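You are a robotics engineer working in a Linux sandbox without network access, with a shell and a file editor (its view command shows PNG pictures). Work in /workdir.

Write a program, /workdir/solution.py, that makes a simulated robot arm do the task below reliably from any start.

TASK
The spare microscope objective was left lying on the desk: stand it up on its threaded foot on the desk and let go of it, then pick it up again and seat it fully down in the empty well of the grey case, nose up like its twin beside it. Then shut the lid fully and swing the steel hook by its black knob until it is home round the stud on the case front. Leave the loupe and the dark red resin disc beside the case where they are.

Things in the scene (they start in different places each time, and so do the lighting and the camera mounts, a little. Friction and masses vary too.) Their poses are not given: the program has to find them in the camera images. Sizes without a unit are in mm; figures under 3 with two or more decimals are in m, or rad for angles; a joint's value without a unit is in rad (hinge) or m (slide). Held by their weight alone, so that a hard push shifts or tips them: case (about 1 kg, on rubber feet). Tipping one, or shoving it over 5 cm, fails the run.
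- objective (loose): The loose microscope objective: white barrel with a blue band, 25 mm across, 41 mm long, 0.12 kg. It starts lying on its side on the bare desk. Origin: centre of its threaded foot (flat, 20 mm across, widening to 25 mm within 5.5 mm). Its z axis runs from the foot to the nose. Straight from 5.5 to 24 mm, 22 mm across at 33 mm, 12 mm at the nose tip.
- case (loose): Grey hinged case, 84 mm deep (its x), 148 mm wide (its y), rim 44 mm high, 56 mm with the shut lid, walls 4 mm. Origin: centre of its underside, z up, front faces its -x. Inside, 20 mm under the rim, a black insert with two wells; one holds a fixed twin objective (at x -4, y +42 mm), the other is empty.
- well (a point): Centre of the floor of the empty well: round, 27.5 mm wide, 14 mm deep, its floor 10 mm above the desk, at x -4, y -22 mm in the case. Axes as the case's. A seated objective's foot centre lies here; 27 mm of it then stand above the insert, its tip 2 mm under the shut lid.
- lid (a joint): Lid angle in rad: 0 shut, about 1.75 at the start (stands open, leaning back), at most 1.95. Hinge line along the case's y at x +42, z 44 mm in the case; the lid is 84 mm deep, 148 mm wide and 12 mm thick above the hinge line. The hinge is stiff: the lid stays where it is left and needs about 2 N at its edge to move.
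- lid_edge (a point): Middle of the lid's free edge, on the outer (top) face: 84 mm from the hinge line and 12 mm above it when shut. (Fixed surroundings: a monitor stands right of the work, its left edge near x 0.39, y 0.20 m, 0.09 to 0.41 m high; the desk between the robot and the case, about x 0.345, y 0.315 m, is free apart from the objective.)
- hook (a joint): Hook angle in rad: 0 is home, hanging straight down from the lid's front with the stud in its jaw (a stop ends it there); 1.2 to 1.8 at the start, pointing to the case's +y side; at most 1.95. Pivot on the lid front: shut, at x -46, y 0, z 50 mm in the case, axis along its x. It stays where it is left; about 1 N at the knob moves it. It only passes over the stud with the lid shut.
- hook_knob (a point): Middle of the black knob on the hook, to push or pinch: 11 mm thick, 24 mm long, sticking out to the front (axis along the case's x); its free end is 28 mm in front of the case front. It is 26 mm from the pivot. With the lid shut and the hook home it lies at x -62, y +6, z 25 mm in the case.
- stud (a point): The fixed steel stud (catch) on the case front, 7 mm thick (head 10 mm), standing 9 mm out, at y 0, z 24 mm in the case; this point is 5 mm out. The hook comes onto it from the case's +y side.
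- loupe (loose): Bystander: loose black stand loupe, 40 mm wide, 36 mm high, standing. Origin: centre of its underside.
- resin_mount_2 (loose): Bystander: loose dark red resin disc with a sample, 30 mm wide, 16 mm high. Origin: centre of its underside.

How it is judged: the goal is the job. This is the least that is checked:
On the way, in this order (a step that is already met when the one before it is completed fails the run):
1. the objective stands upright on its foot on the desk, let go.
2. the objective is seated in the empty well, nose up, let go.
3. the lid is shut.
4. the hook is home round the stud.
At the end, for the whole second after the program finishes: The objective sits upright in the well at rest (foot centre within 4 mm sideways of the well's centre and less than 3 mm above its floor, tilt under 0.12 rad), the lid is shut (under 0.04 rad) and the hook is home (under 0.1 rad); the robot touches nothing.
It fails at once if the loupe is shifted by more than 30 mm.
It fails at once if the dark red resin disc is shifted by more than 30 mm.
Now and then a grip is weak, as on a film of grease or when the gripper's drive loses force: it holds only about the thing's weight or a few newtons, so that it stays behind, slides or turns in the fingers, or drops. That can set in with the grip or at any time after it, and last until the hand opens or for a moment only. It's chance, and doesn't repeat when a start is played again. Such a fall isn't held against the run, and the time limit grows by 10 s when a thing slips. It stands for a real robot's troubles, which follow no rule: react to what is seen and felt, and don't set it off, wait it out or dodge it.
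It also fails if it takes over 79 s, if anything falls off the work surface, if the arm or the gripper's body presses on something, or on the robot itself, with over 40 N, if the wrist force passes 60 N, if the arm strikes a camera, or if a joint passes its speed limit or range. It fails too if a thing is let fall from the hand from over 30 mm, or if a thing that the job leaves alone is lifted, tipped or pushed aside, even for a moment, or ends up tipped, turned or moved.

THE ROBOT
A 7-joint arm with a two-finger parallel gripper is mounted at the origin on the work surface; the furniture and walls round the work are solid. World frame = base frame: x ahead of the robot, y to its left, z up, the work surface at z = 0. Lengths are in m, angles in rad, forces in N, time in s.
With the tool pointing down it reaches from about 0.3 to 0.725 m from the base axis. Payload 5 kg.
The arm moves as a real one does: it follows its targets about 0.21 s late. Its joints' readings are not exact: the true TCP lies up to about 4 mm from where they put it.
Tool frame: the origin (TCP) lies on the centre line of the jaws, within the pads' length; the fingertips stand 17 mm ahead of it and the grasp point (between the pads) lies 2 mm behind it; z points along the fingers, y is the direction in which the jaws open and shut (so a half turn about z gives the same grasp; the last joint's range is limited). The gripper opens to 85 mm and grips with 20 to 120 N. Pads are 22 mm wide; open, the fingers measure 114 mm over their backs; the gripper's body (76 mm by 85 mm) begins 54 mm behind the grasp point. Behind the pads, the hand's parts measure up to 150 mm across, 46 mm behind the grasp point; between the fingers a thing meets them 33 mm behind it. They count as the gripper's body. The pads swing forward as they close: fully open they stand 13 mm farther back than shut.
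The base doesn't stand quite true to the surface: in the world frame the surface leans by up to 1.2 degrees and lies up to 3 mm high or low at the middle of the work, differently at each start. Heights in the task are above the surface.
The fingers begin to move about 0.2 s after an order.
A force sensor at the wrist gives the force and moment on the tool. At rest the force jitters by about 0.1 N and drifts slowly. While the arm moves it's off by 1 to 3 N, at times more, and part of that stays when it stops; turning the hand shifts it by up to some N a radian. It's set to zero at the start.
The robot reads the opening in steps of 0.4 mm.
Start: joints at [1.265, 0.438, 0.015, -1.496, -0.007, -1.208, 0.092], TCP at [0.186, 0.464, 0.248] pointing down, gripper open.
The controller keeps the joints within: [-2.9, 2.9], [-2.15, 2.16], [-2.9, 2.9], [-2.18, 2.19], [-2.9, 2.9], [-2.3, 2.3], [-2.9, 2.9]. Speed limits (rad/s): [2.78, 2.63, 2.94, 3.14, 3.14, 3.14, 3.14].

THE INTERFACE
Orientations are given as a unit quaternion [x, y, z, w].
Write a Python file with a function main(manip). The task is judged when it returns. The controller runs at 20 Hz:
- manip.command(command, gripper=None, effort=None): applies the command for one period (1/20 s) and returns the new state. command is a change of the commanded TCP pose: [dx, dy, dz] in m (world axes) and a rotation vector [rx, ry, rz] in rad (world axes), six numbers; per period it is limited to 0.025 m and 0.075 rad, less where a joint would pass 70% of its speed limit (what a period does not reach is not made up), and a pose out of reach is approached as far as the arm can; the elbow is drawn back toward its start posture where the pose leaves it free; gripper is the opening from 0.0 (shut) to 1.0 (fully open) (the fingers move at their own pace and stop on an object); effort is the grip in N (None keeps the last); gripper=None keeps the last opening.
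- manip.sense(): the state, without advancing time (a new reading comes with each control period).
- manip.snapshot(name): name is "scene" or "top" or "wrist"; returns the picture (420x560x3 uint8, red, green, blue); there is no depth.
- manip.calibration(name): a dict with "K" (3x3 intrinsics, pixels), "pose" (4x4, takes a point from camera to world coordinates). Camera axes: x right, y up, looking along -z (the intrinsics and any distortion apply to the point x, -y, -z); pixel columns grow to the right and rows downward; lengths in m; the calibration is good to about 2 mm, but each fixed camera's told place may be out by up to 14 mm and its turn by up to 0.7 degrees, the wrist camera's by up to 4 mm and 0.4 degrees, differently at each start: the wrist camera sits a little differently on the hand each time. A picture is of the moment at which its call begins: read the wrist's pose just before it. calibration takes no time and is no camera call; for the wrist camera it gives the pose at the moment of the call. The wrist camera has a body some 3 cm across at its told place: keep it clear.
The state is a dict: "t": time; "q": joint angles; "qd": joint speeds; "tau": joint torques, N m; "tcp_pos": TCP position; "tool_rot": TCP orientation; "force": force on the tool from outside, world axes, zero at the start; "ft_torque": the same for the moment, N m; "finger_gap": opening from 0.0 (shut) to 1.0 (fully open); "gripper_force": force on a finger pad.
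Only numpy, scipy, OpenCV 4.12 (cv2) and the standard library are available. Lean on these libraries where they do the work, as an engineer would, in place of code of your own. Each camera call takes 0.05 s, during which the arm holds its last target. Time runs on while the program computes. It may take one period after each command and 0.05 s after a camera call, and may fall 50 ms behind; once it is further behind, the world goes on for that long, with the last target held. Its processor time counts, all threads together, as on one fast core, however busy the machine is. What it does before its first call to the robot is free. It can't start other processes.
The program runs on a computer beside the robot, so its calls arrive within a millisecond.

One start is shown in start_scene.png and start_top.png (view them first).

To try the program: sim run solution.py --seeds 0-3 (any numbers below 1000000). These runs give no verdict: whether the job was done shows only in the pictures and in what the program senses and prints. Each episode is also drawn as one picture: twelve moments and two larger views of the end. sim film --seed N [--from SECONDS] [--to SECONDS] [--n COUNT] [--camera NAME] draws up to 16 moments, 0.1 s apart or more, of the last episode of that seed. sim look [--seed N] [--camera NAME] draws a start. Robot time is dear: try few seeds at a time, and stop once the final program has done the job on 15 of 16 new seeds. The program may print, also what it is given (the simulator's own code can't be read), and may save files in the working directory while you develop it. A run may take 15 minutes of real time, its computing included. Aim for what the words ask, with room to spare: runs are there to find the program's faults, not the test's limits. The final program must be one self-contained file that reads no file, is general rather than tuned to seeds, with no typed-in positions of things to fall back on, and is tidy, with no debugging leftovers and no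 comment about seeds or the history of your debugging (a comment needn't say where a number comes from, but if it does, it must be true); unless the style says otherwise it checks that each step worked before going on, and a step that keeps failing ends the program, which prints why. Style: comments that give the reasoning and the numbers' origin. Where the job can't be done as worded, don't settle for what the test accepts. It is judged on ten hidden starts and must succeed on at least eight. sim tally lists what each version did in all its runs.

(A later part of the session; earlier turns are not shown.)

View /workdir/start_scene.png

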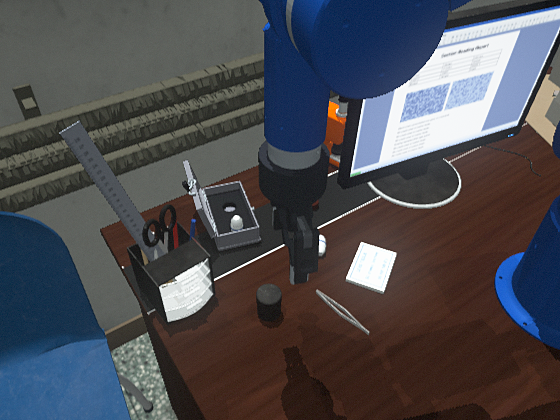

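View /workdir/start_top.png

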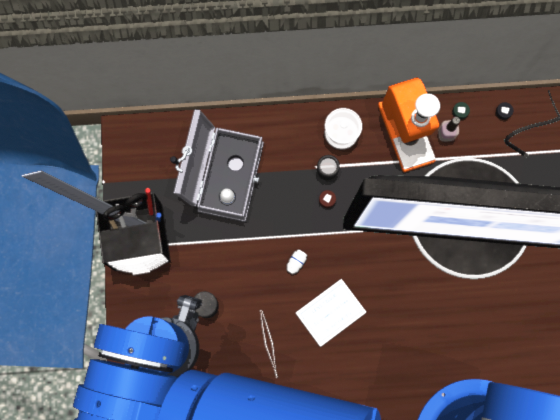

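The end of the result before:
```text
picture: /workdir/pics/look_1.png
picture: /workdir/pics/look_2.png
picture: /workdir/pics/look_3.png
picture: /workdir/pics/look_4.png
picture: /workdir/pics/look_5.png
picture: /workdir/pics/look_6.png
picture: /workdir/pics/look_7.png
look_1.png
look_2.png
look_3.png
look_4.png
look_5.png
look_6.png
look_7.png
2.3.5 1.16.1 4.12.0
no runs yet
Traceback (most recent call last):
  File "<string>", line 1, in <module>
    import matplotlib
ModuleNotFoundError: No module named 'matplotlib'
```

```bash
cd /workdir; python3 -c "
import cv2,numpy as np
im=[cv2.imread(f'pics/look_{i}.png') for i in range(1,8)]
print([i.shape for i in im])
cv2.imwrite('m.png',np.vstack([np.hstack(im[:3]),np.hstack(im[3:6])]))"
```

View /workdir/m.png

View /workdir/pics/look_7.png

```text
[(420, 560, 3), (420, 560, 3), (420, 560, 3), (420, 560, 3), (420, 560, 3), (420, 560, 3), (420, 560, 3)]
```

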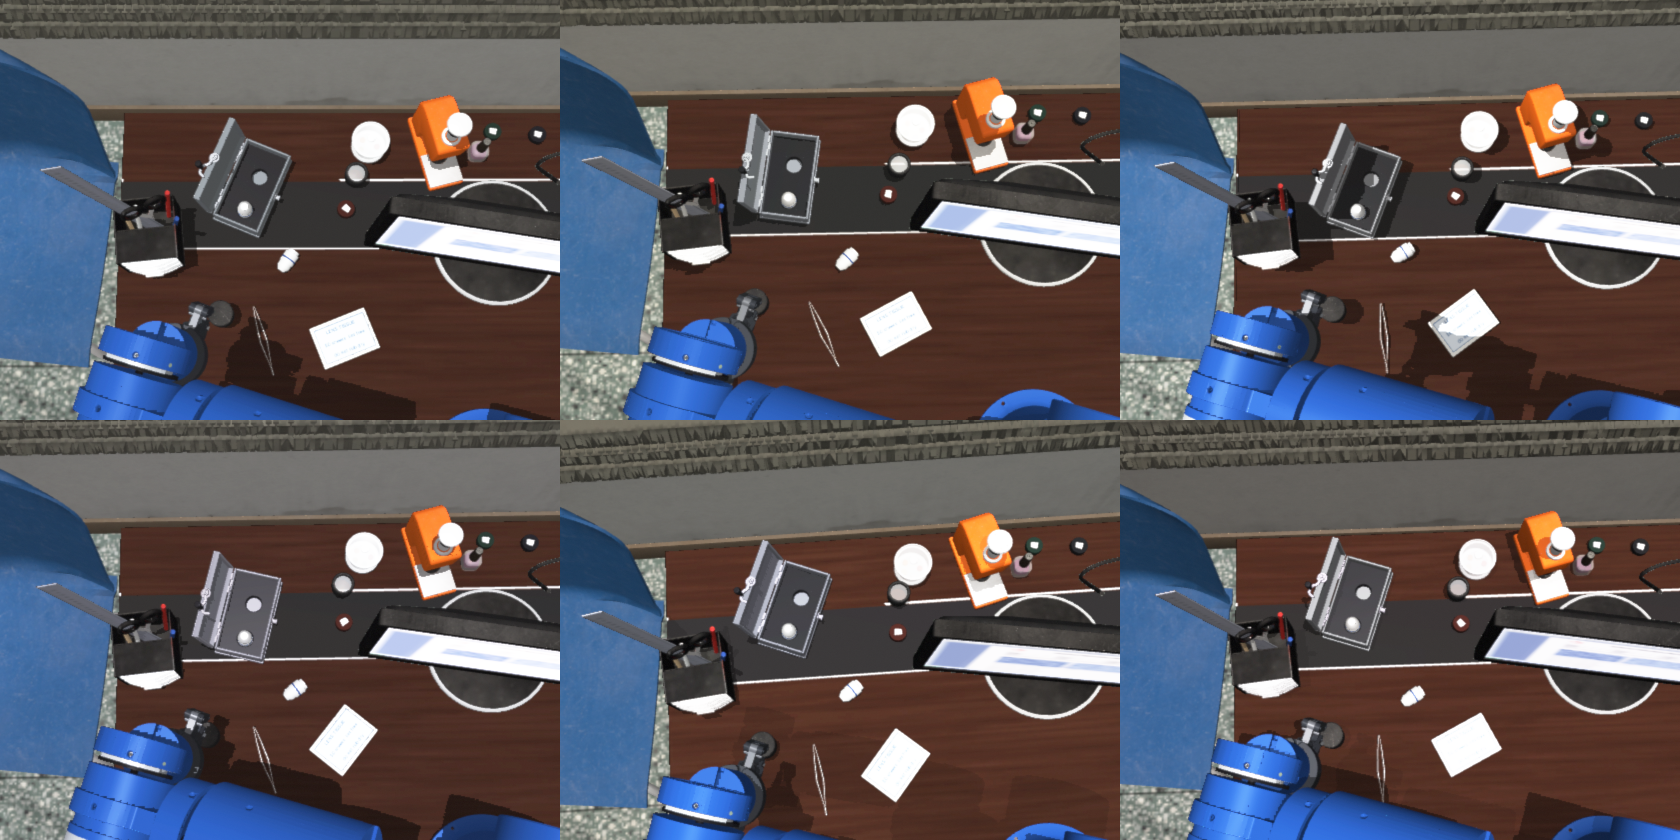

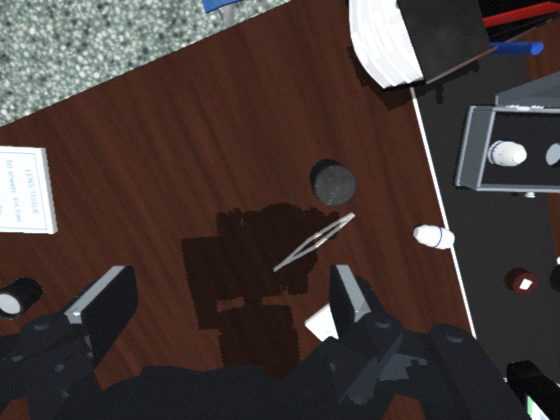

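```bash
cd /workdir; mkdir -p d; cat > p0.py <<'E'
import numpy as np, cv2, pickle
from scipy.spatial.transform import Rotation as R
np.set_printoptions(precision=4,suppress=True)
def main(m):
    s=m.sense(); print(s)
    print(R.from_quat(s['tool_rot']).as_matrix())
    for n in ['scene','top','wrist']:
        c=m.calibration(n); print(n,c)
    T=np.eye(4);T[:3,:3]=R.from_quat(s['tool_rot']).as_matrix();T[:3,3]=s['tcp_pos']
    print(np.linalg.inv(T)@np.array(m.calibration('wrist')['pose']))
    pickle.dump({n:(m.snapshot(n),m.calibration(n)) for n in ['scene','top','wrist']},open('d/p0.pkl','wb'))
E
sim run p0.py --seeds 0
```

```text
seed 0: ran (1.45 s)
  peaks (forces smoothed over 0.04 s; joint_speed as a share of its limit): {'wrist_N': 0.02, 'joint_speed': 0.0}
  printed:
    {'t': 0.0, 'q': array([ 1.2653,  0.4381,  0.0151, -1.4968, -0.0067, -1.208 ,  0.0917]), 'qd': array([-0.0017, -0.0005, -0.0014, -0.0002,  0.0005,  0.0025,  0.0001]), 'tau': array([ -0.0467, -71.6002,  -3.5372,  26.0213,  -1.1124,  -0.0209,
             0.0076]), 'tcp_pos': array([0.1857, 0.4639, 0.2478]), 'tool_rot': array([ 0.8281,  0.5606, -0.0005,  0.0004]), 'force': array([0., 0., 0.]), 'ft_torque': array([-0.004 , -0.0026, -0.0061]), 'gripper_force': 0.0, 'finger_gap': 1.0006557377049181}
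    [[ 0.3716  0.9284 -0.0005]
     [ 0.9284 -0.3716 -0.0012]
     [-0.0013 -0.     -1.    ]]
    scene {'K': array([[474.1311,   0.    , 273.6185],
           [  0.    , 474.1311, 199.0221],
           [  0.    ,   0.    ,   1.    ]]), 'pose': array([[-0.5996,  0.5381, -0.5924, -0.1358],
           [-0.7997, -0.4319,  0.4171,  0.6861],
           [-0.0314,  0.7238,  0.6893,  0.6925],
           [ 0.    ,  0.    ,  0.    ,  1.    ]])}
    top {'K': array([[780.8619,   0.    , 279.3651],
           [  0.    , 780.8619, 208.5836],
           [  0.    ,   0.    ,   1.    ]]), 'pose': array([[-0.0101,  0.9785, -0.2059,  0.1726],
           [-0.9999, -0.012 , -0.0084,  0.3291],
           [-0.0107,  0.2058,  0.9785,  1.3563],
           [ 0.    ,  0.    ,  0.    ,  1.    ]])}
    wrist {'K': array([[322.9118,   0.    , 275.0517],
           [  0.    , 322.9118, 206.4371],
           [  0.    ,   0.    ,   1.    ]]), 'pose': array([[ 0.9284,  0.3574,  0.1016,  0.2299],
           [-0.3716,  0.8919,  0.2578,  0.5217],
           [ 0.0015, -0.2771,  0.9609,  0.3738],
           [ 0.    ,  0.    ,  0.    ,  1.    ]])}
    [[-0.      0.9612  0.2758  0.07  ]
     [ 1.      0.0005 -0.0014  0.0196]
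     [-0.0015  0.2758 -0.9612 -0.1261]
     [ 0.      0.      0.      1.    ]]
1 run
```

```bash
cd /workdir; for s in $(seq 6 23); do sim look --seed $s --camera top >/dev/null; done; python3 -c "
import cv2,numpy as np
im=[cv2.resize(cv2.imread(f'pics/look_{i}.png')[110:340,140:380],None,fx=1.4,fy=1.4,interpolation=cv2.INTER_CUBIC) for i in list(range(1,7))+list(range(8,26))]
cv2.imwrite('m.png',np.vstack([np.hstack(im[i*6:i*6+6]) for i in range(4)]))"
```

View /workdir/m.png

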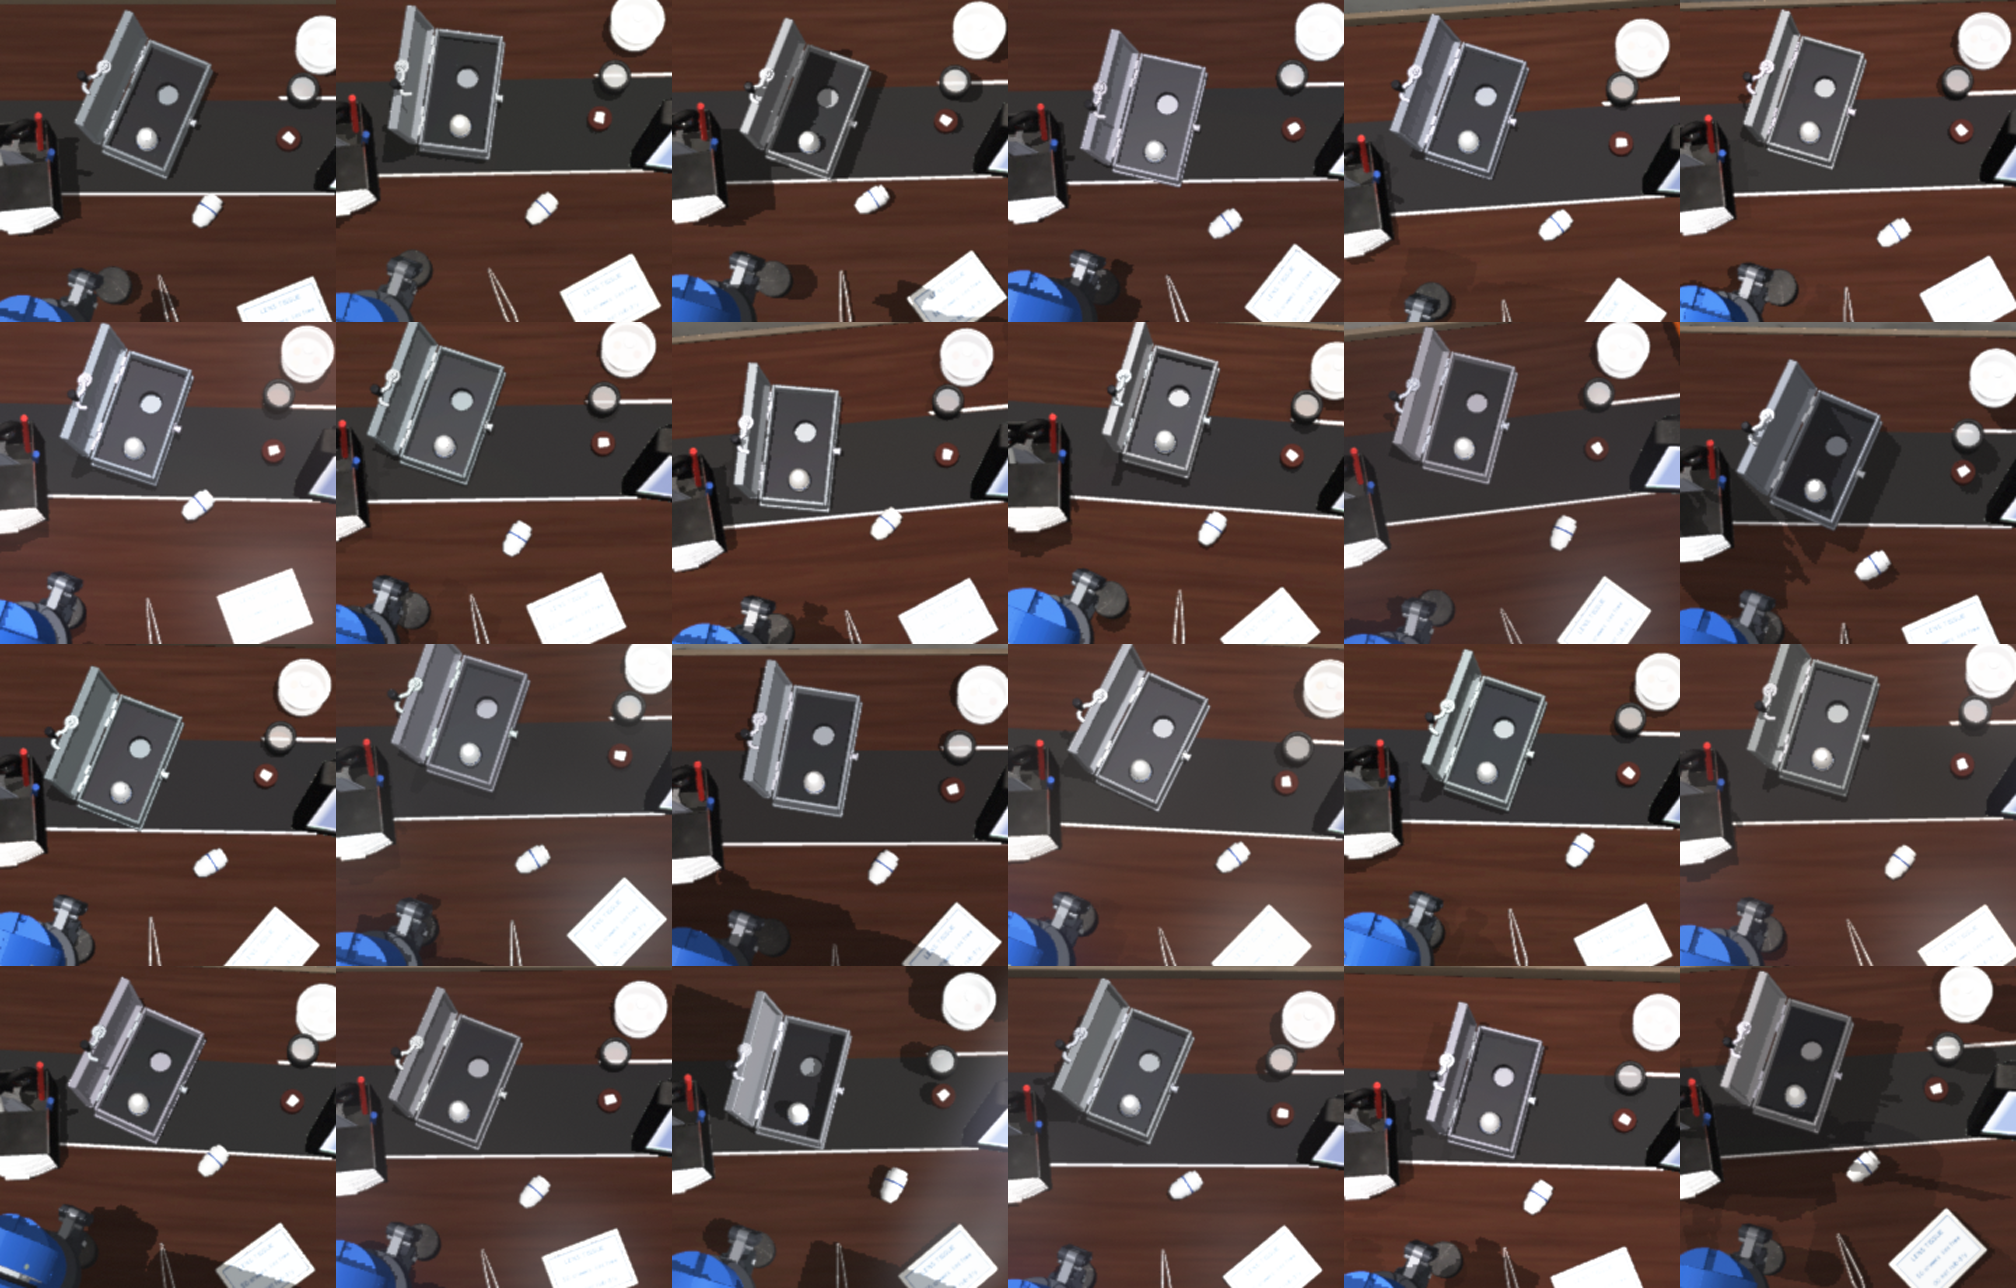

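```bash
cd /workdir; cat > bp.py <<'E'
import pickle,numpy as np
d=pickle.load(open('d/p0.pkl','rb'))
def bp(n,u,v,z):
    c=d[n][1];K=c['K'];P=c['pose']
    r=P[:3,:3]@np.array([(u-K[0,2])/K[0,0],-(v-K[1,2])/K[1,1],-1]);return (P[:3,3]+r*(z-P[2,3])/r[2]).round(3)
for nm,a in dict(obj=(288,260,.012),well=(260,178,.01),twin=(245,209,.04),corner=(261,232,.044),monTL=(376,225,.41),monTL2=(366,246,.41),monR=(559,270,.41),cap=(221,314,.03),pen=(168,194,.13),pen2=(177,219,.12),holder=(182,260,.1),tissue=(345,338,0),tw=(255,308,0),loupe=(357,175,.036),resin=(346,208,.016),dish=(370,143,.02)).items(): print(nm,bp('top',*a))
print(bp('wrist',433,237,.012))
E
python3 bp.py
cat > p1.py <<'E'
import numpy as np, cv2, pickle, time
from scipy.spatial.transform import Rotation as R
np.set_printoptions(precision=4,suppress=True,linewidth=150)
def ori(h,tilt=0):
    h=np.radians(h)
    return R.from_euler('z',h)*R.from_euler('y',np.radians(tilt))*R.from_euler('x',np.pi)
def main(m):
    s=m.sense(); log=[]; shots=[]
    st=dict(p=s['tcp_pos'].copy(),r=R.from_quat(s['tool_rot']))
    def step(p,r,g=None):
        s=m.command(np.r_[p-st['p'],(r*st['r'].inv()).as_rotvec()],g); st['p']=p; st['r']=r
        log.append((s,p,r.as_quat())); return s
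    def go(p,r,g=None,v=.25,w=.9):
        p=np.array(p,float);p0,r0=st['p'],st['r'];rv=(r*r0.inv()).as_rotvec()
        n=int(max(np.linalg.norm(p-p0)/v,np.linalg.norm(rv)/w,.4)*20)+1
        for i in range(1,n+1):
            u=i/n;u=u*u*(3-2*u); step(p0+u*(p-p0),R.from_rotvec(rv*u)*r0,g)
        for i in range(12): s=step(p,r)
        print(round(s['t'],2),'err',s['tcp_pos']-p,(R.from_quat(s['tool_rot'])*r.inv()).as_rotvec(),'q',s['q'],'F',s['force'])
    def shot():
        s=m.sense();shots.append((s,m.calibration('wrist'),m.snapshot('wrist'),m.snapshot('scene')))
    c=m.calibration('top');top=m.snapshot('top');shot()
    o=np.array([.365,.315,.012])
    go([.37,.33,.15],ori(140));shot()
    r=ori(140,35);go(o-r.apply([0,0,.08]),r,.5);shot()
    r=ori(40,0);go(o+[0,0,.1],r)
    r=ori(-40,-55);go(o+[0,0,.07],r);shot()
    r=ori(-107);go(o+[0,0,.09],r);shot()
    go([.5,.35,.17],r);shot()
    go([.5,.35,.11],r,.3);shot()
    go([.5,.31,.11],r,0);shot()
    go([.31,.31,.11],r)
    go([.31,.31,.032],r);shot()
    f0=m.sense()['force']
    for i in range(80):
        s=step(st['p']-[0,0,.0004],r); print(round(st['p'][2],4),s['tcp_pos'][2].round(4),s['force']-f0)
        if s['force'][2]-f0[2]>5:break
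    for i in range(8):
        s=step(st['p'],r); print(round(st['p'][2],4),s['tcp_pos'][2].round(4),s['force']-f0)
    go([.31,.31,.08],r,1)
    pickle.dump((log,shots,top,c),open('d/p1.pkl','wb'))
E
sim run p1.py --seeds 0
```

```text
obj [0.364 0.327 0.012]
well [0.512 0.374 0.01 ]
twin [0.45 0.4  0.04]
corner [0.408 0.372 0.044]
monTL [0.35  0.218 0.41 ]
monTL2 [0.324 0.232 0.41 ]
monR [ 0.291 -0.001  0.41 ]
cap [0.271 0.441 0.03 ]
pen [0.457 0.519 0.13 ]
pen2 [0.418 0.505 0.12 ]
holder [0.354 0.499 0.1  ]
tissue [0.23  0.231 0.   ]
tw [0.283 0.385 0.   ]
loupe [0.509 0.205 0.036]
resin [0.454 0.224 0.016]
dish [0.571 0.178 0.02 ]
[0.353 0.319 0.012]
seed 0: ran (22.15 s)
  peaks (forces smoothed over 0.04 s; joint_speed as a share of its limit): {'wrist_N': 50.25, 'joint_speed': 0.54}
  printed:
    2.15 err [ 0.0006 -0.0012  0.0006] [-0.0014  0.0006 -0.0005] q [ 0.7282  0.5118  0.1198 -1.6911 -0.0729 -0.9445 -1.5669] F [-1.331  -0.2918 -0.3362]
    3.55 err [0.0012 0.0004 0.0016] [ 0.0064  0.0024 -0.003 ] q [ 1.4239  0.8568 -0.2369 -1.7439 -0.5119 -0.8598 -0.7955] F [-0.9701 -0.7211 -0.714 ]
    6.3 err [-0.0002  0.0004  0.0004] [ 0.0011  0.     -0.0013] q [ 0.9472  0.6475 -0.2197 -1.6551  0.1758 -0.8576 -0.0411] F [ 0.3685 -0.36   -0.0906]
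    8.75 err [0.0006 0.004  0.0004] [ 0.005  -0.0006  0.0051] q [ 1.7741  1.4098 -0.8301 -1.5065 -0.0023 -0.8696  2.0465] F [ 0.6462 -0.8974  0.9979]
    11.1 err [-0.0006  0.0007  0.0003] [-0.0016  0.0016  0.0007] q [ 1.0336  0.7262 -0.3644 -1.6078  0.3151 -0.8685  2.415 ] F [-0.3052 -2.3449 -0.0367]
    12.45 err [-0.0004  0.0011  0.0001] [-0.0009 -0.0001  0.0014] q [ 0.7456  0.8049 -0.1277 -1.1252  0.0971 -1.2176  2.4897] F [-0.7475 -1.9746  0.2742]
    13.6 err [-0.0005 -0.0003 -0.0015] [-0.0037  0.0033 -0.0001] q [ 0.7069  0.8478 -0.0491 -1.2188  0.0408 -1.0809  2.523 ] F [-0.4052 -1.993  -0.0998]
    14.75 err [-0.0001  0.0007  0.0003] [-0.0014  0.0007  0.0027] q [ 0.6394  0.7881 -0.0183 -1.3269  0.0144 -1.0281  2.4843] F [-0.3544 -2.1657  0.045 ]
    16.25 err [ 0.0009 -0.0003 -0.0004] [-0.0027  0.0013 -0.0008] q [ 0.9591  0.5377 -0.1064 -1.8394  0.0771 -0.7713  2.6809] F [-0.1495 -2.1493  0.0499]
    17.3 err [0.0009 0.0007 0.002 ] [ 0.0006 -0.0019 -0.0009] q [ 0.9434  0.6809 -0.0841 -1.8902  0.0957 -0.5726  2.6665] F [-0.5682 -2.0954  0.0467]
    0.0316 0.033 [ 0.0746 -0.0244 -0.0767]
    0.0312 0.0328 [ 0.0819 -0.0266  0.0053]
    0.0308 0.0327 [ 0.1876  0.0638 -0.2142]
    0.0304 0.0324 [ 0.1184 -0.0085 -0.2831]
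    0.03 0.0321 [ 0.1324  0.1096 -0.1658]
    0.0296 0.0318 [-0.1256 -0.0072 -0.0056]
    0.0292 0.0314 [ 0.02    0.0446 -0.0312]
    0.0288 0.0309 [0.1576 0.1181 0.1942]
    0.0284 0.0305 [ 0.1748  0.2831 -0.1618]
    0.028 0.0301 [ 0.1446  0.3416 -0.0062]
    0.0276 0.0297 [0.0819 0.4455 0.1434]
    0.0272 0.0293 [0.0361 0.2964 0.0161]
    0.0268 0.0289 [0.1383 0.0932 0.1531]
    0.0264 0.0285 [0.0936 0.0057 0.0387]
    0.026 0.0281 [ 0.0128  0.1165 -0.0685]
    0.0256 0.0277 [ 0.0743 -0.0908 -0.1297]
    0.0252 0.0273 [-0.1033 -0.1084 -0.0577]
    0.0248 0.0269 [0.4232 0.0064 0.0817]
    0.0244 0.0265 [0.2762 0.0071 0.1293]
    0.024 0.0261 [0.2427 0.0999 0.0823]
    0.0236 0.0257 [0.0124 0.0016 0.074 ]
    0.0232 0.0253 [ 0.0871 -0.0792  0.0655]
    0.0228 0.0249 [0.0694 0.0964 0.3271]
    0.0224 0.0245 [-0.0798  0.2256  0.1527]
    0.022 0.0241 [ 0.0911  0.2022 -0.1637]
    0.0216 0.0237 [ 0.2923  0.0279 -0.0119]
    0.0212 0.0233 [0.1365 0.0108 0.1708]
    0.0208 0.0229 [0.1116 0.3373 0.0689]
    0.0204 0.0225 [ 0.0565  0.2666 -0.0048]
    0.02 0.0221 [0.2297 0.0952 0.011 ]
    0.0196 0.0217 [ 0.2989  0.2164 -0.0679]
    0.0192 0.0213 [ 0.0409 -0.2299 -0.0847]
    0.0188 0.0209 [ 0.2044 -0.0828  0.1015]
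    0.0184 0.0205 [ 0.2167 -0.0297  0.0549]
    0.018 0.0201 [ 0.1504 -0.0841  0.1485]
    0.0176 0.0197 [0.0644 0.0354 0.171 ]
    0.0172 0.0193 [-0.1093  0.1531  0.1289]
    0.0168 0.0189 [-0.0634  0.1205  0.0173]
    0.0164 0.0185 [ 0.1239  0.0095 -0.2187]
    0.016 0.0181 [-1.6656 -0.3053 11.5696]
    0.016 0.018 [-4.9738  0.8459 43.592 ]
    0.016 0.018 [-5.0844  0.8791 45.9642]
    0.016 0.018 [-5.1206  0.827  45.8331]
    0.016 0.018 [-8.1589 -2.2873 49.5511]
    0.016 0.018 [-8.2544 -2.2769 49.513 ]
    0.016 0.018 [-8.184  -2.2851 49.3627]
    0.016 0.018 [-8.2758 -2.3127 49.4746]
    0.016 0.018 [-8.2246 -2.164  49.504 ]
    20.85 err [-0.0006  0.0001 -0.001 ] [-0.0023  0.0025  0.0003] q [ 0.9525  0.5913 -0.0948 -1.8667  0.0835 -0.6907  2.6768] F [-0.2814 -2.1541  0.1976]
seed 0 drawn, picture: /workdir/pics/film_2_0.png
1 run
```

```bash
cd /workdir; python3 -c "
import cv2,numpy as np,pickle
log,sh,top,c=pickle.load(open('d/p1.pkl','rb'))
im=[s[2][...,::-1] for s in sh]
cv2.imwrite('m.png',np.vstack([np.hstack(im[i*3:i*3+3]) for i in range(3)]))
im=[s[3][...,::-1] for s in sh]
cv2.imwrite('m2.png',np.vstack([np.hstack(im[i*3:i*3+3]) for i in range(3)]))"
cat > fk.py <<'E'
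import pickle,numpy as np
from scipy.spatial.transform import Rotation as R
from scipy.optimize import least_squares
log=pickle.load(open('d/p1.pkl','rb'))[0]
Q=np.array([l[0]['q'] for l in log]);P=np.array([l[0]['tcp_pos'] for l in log]);O=R.from_quat([l[0]['tool_rot'] for l in log])
def fk(x,Q):
    r=R.identity(len(Q));p=np.zeros((len(Q),3))
    for i,(ax,sg) in enumerate(zip('zyzyzyz',[1,1,1,-1,1,-1,1])):
        r=r*R.from_euler(ax,sg*Q[:,i])
        if i%2==0: p=p+r.apply(x[i//2*3:i//2*3+3])
    return p,r
f=least_squares(lambda x:np.r_[(fk(x,Q)[0]-P).ravel(),1e-4*x],np.zeros(12));print(f.x.round(4).reshape(4,3),np.abs(f.fun).max())
d=(fk(f.x,Q)[1].inv()*O).as_rotvec();print(d[::40].round(4))
C=np.array([l[1] for l in log])
for i in range(0,45):print(i,C[i].round(4),(P[i]-C[i]).round(4))
E
python3 fk.py
```

View /workdir/m.png

View /workdir/m2.png

```text
[[ 0.      0.0998  0.331 ]
 [ 0.     -0.0827  0.4201]
 [ 0.     -0.0598  0.3407]
 [ 0.      0.      0.3418]] 4.2013999855790236e-05
[[-0.      0.      3.1411]
 [ 0.     -0.      3.1411]
 [ 0.      0.      3.1411]
 [-0.     -0.      3.1411]
 [-0.     -0.      3.1411]
 [ 0.      0.      3.1411]
 [ 0.     -0.      3.1411]
 [-0.     -0.      3.1411]
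 [ 0.     -0.      3.1411]
 [-0.     -0.      3.1411]]
0 [0.1863 0.4634 0.2474] [-0.0007  0.0005  0.0004]
1 [0.1883 0.4619 0.2463] [-0.0027  0.002   0.0014]
2 [0.1915 0.4596 0.2446] [-0.0059  0.0043  0.0031]
3 [0.1959 0.4565 0.2424] [-0.0099  0.0073  0.0054]
4 [0.2012 0.4526 0.2395] [-0.0138  0.0107  0.0081]
5 [0.2074 0.4481 0.2362] [-0.0172  0.0143  0.0104]
6 [0.2145 0.443  0.2325] [-0.0205  0.0168  0.0123]
7 [0.2222 0.4373 0.2284] [-0.0239  0.019   0.014 ]
8 [0.2305 0.4313 0.224 ] [-0.0271  0.0211  0.0155]
9 [0.2394 0.4248 0.2193] [-0.0298  0.0232  0.017 ]
10 [0.2487 0.4181 0.2144] [-0.0322  0.0251  0.0184]
11 [0.2582 0.4112 0.2093] [-0.0342  0.0267  0.0195]
12 [0.268  0.4041 0.2041] [-0.0357  0.028   0.0205]
13 [0.2778 0.3969 0.1989] [-0.0368  0.029   0.0215]
14 [0.2877 0.3898 0.1937] [-0.0374  0.0297  0.0226]
15 [0.2974 0.3827 0.1885] [-0.0376  0.0302  0.0238]
16 [0.307  0.3757 0.1834] [-0.0373  0.0305  0.0252]
17 [0.3163 0.369  0.1785] [-0.0366  0.0305  0.0263]
18 [0.3251 0.3626 0.1738] [-0.0355  0.0301  0.0267]
19 [0.3335 0.3565 0.1694] [-0.0342  0.0293  0.0263]
20 [0.3412 0.3509 0.1653] [-0.0325  0.028   0.0255]
21 [0.3482 0.3458 0.1615] [-0.0305  0.0264  0.0242]
22 [0.3545 0.3413 0.1582] [-0.0281  0.0245  0.0228]
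23 [0.3598 0.3374 0.1554] [-0.0253  0.0223  0.0211]
24 [0.3641 0.3343 0.1531] [-0.0221  0.0198  0.0194]
25 [0.3673 0.332  0.1514] [-0.0185  0.0171  0.0174]
26 [0.3693 0.3305 0.1504] [-0.0145  0.014   0.0152]
27 [0.37 0.33 0.15] [-0.0101  0.0106  0.0128]
28 [0.37 0.33 0.15] [-0.0061  0.0075  0.0106]
29 [0.37 0.33 0.15] [-0.0031  0.0051  0.0089]
30 [0.37 0.33 0.15] [-0.0012  0.0035  0.0077]
31 [0.37 0.33 0.15] [-0.0003  0.0029  0.0068]
32 [0.37 0.33 0.15] [-0.     0.003  0.006]
33 [0.37 0.33 0.15] [0.     0.0032 0.0051]
34 [0.37 0.33 0.15] [-0.      0.0032  0.0041]
35 [0.37 0.33 0.15] [-0.0001  0.003   0.0031]
36 [0.37 0.33 0.15] [0.0002 0.0021 0.0022]
37 [0.37 0.33 0.15] [0.0007 0.0008 0.0015]
38 [0.37 0.33 0.15] [ 0.0009 -0.0004  0.001 ]
39 [0.37 0.33 0.15] [ 0.0006 -0.0012  0.0006]
40 [0.3694 0.3302 0.1489] [-0.0001 -0.0019  0.0008]
41 [0.3678 0.3308 0.146 ] [ 0.0013 -0.0022  0.0036]
42 [0.3653 0.3317 0.1414] [ 0.0036 -0.0018  0.0079]
43 [0.362  0.3329 0.1356] [ 0.0078 -0.001   0.0135]
44 [0.3583 0.3342 0.1289] [ 0.0132 -0.0009  0.0194]
```

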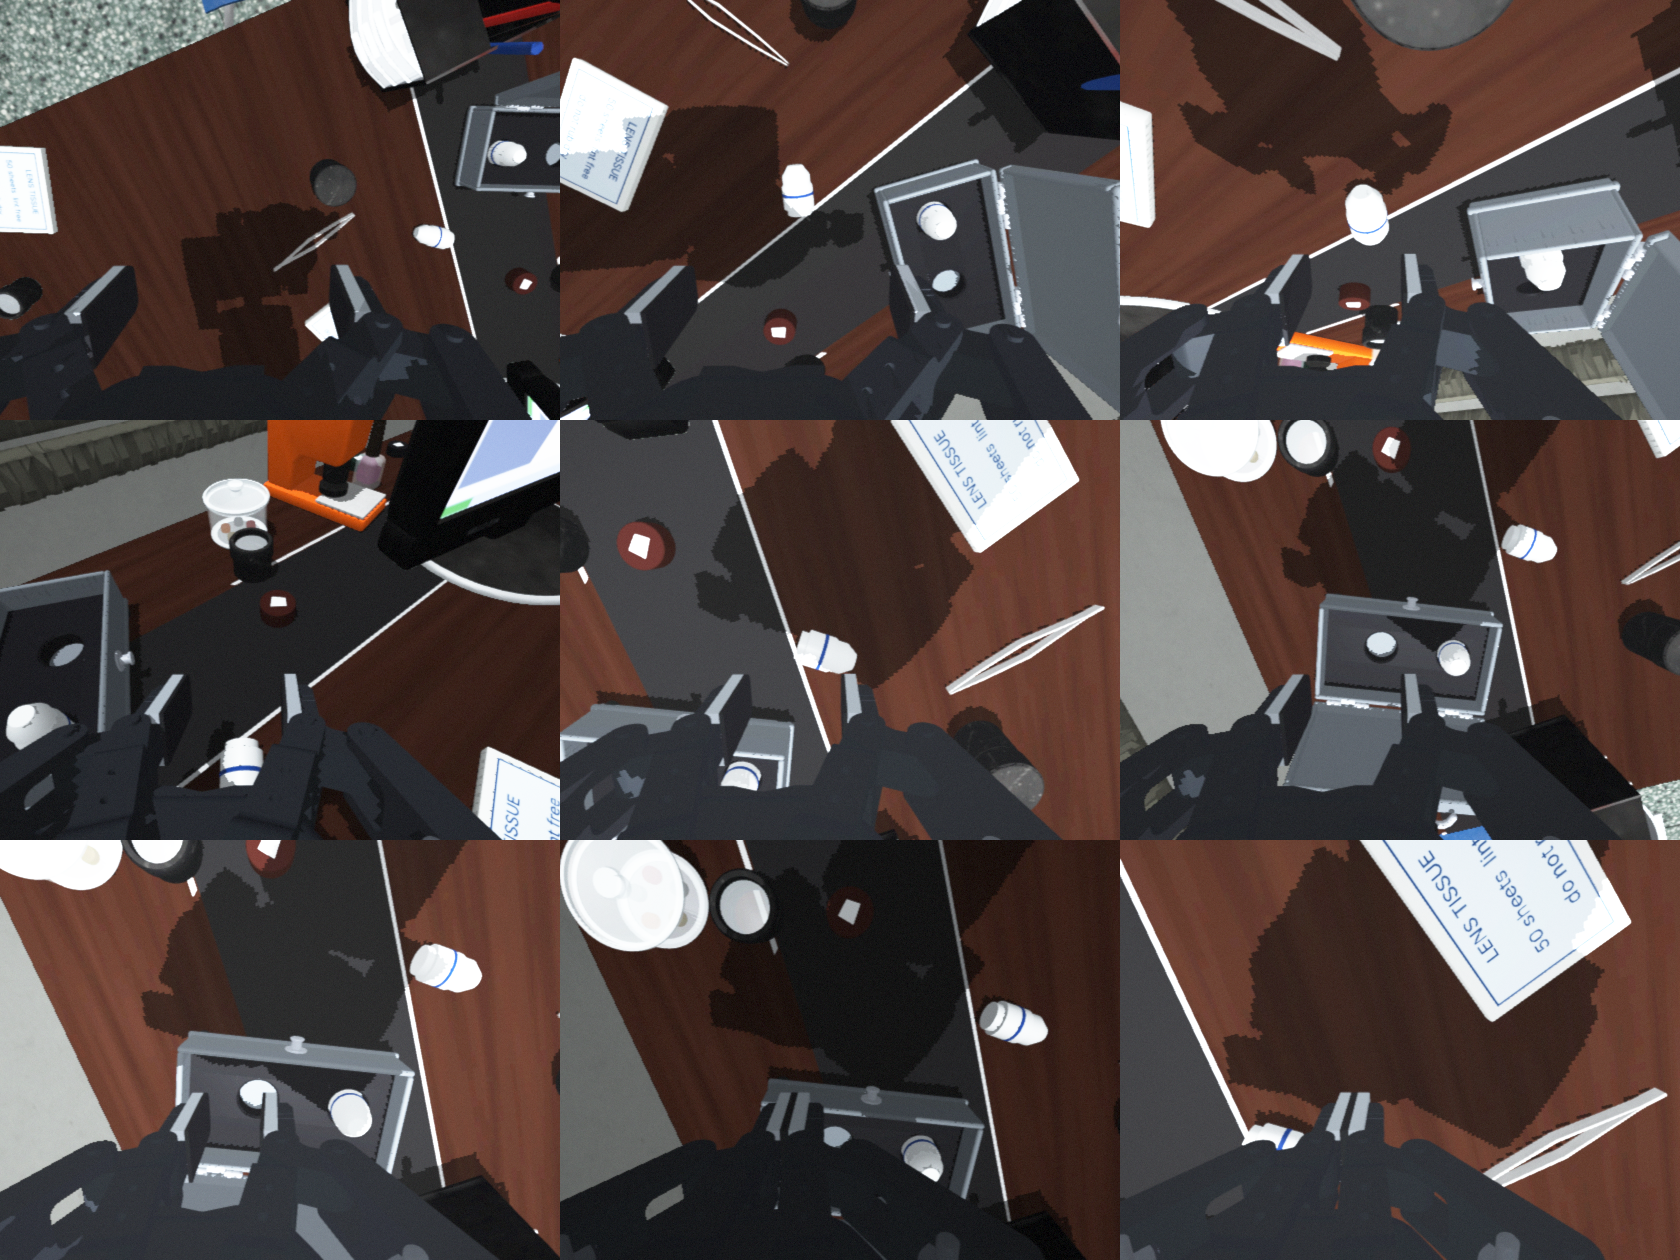

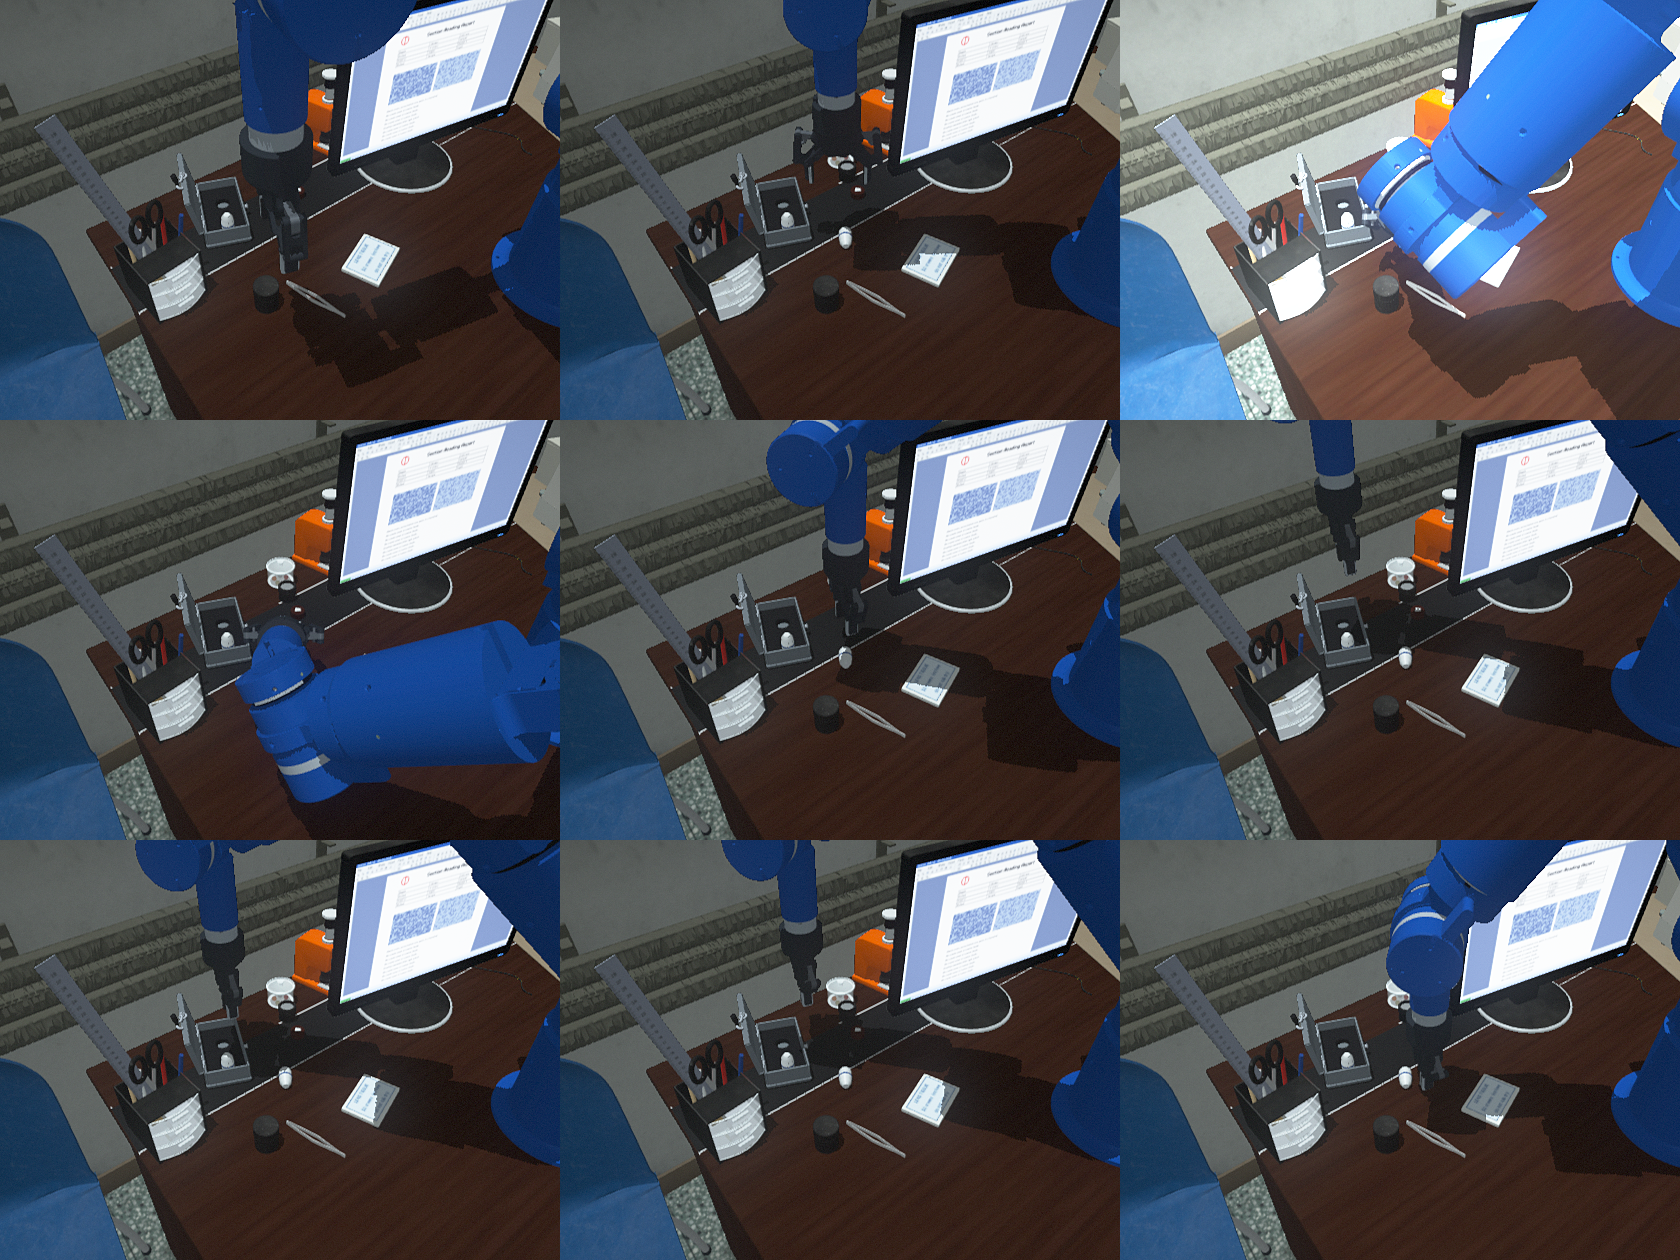

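```bash
cd /workdir; python3 -c "
import cv2,numpy as np,pickle
log,sh,top,c=pickle.load(open('d/p1.pkl','rb'))
def z(i,x,y,w,h,f): return cv2.resize(sh[i][2][y:y+h,x:x+w,::-1],None,fx=f,fy=f,interpolation=cv2.INTER_CUBIC)
cv2.imwrite('m.png',np.vstack([np.hstack([z(5,180,160,220,160,4),z(6,160,170,220,160,4)]),np.hstack([z(7,380,130,110,80,8),z(8,170,235,110,80,8)])]))
cv2.imwrite('m2.png',np.vstack([np.hstack([z(1,300,140,260,200,3),z(2,300,160,260,200,3)]),np.hstack([z(1,40,150,260,200,3),z(2,100,150,260,200,3)])]))
for s in sh:
  from scipy.spatial.transform import Rotation as R
  T=np.eye(4);T[:3,:3]=R.from_quat(s[0]['tool_rot']).as_matrix();T[:3,3]=s[0]['tcp_pos']
  print((np.linalg.inv(T)@s[1]['pose'])[:3].round(4).ravel(),s[0]['finger_gap'])
"
```

View /workdir/m.png

View /workdir/m2.png

```text
[-0.000e+00  9.612e-01  2.758e-01  7.000e-02  1.000e+00  5.000e-04
 -1.400e-03  1.950e-02 -1.500e-03  2.758e-01 -9.612e-01 -1.261e-01] 1.0006557377049181
[-1.000e-04  9.612e-01  2.758e-01  7.000e-02  1.000e+00  5.000e-04
 -1.400e-03  1.960e-02 -1.500e-03  2.758e-01 -9.612e-01 -1.261e-01] 1.0006557377049181
[-0.000e+00  9.612e-01  2.758e-01  7.000e-02  1.000e+00  5.000e-04
 -1.400e-03  1.950e-02 -1.500e-03  2.758e-01 -9.612e-01 -1.261e-01] 0.5003278688524591
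[-0.000e+00  9.612e-01  2.758e-01  7.000e-02  1.000e+00  5.000e-04
 -1.400e-03  1.960e-02 -1.500e-03  2.758e-01 -9.612e-01 -1.261e-01] 0.5003278688524591
[-1.000e-04  9.612e-01  2.758e-01  7.000e-02  1.000e+00  5.000e-04
 -1.400e-03  1.950e-02 -1.500e-03  2.758e-01 -9.612e-01 -1.261e-01] 0.5003278688524591
[-0.000e+00  9.612e-01  2.758e-01  7.000e-02  1.000e+00  5.000e-04
 -1.400e-03  1.950e-02 -1.500e-03  2.758e-01 -9.612e-01 -1.261e-01] 0.5003278688524591
[-1.000e-04  9.612e-01  2.758e-01  7.000e-02  1.000e+00  5.000e-04
 -1.400e-03  1.950e-02 -1.500e-03  2.758e-01 -9.612e-01 -1.261e-01] 0.29836065573770487
[-1.000e-04  9.612e-01  2.758e-01  7.000e-02  1.000e+00  5.000e-04
 -1.400e-03  1.950e-02 -1.500e-03  2.758e-01 -9.612e-01 -1.261e-01] 0.0
[-1.000e-04  9.612e-01  2.758e-01  7.000e-02  1.000e+00  5.000e-04
 -1.400e-03  1.950e-02 -1.500e-03  2.758e-01 -9.612e-01 -1.261e-01] 0.0
```

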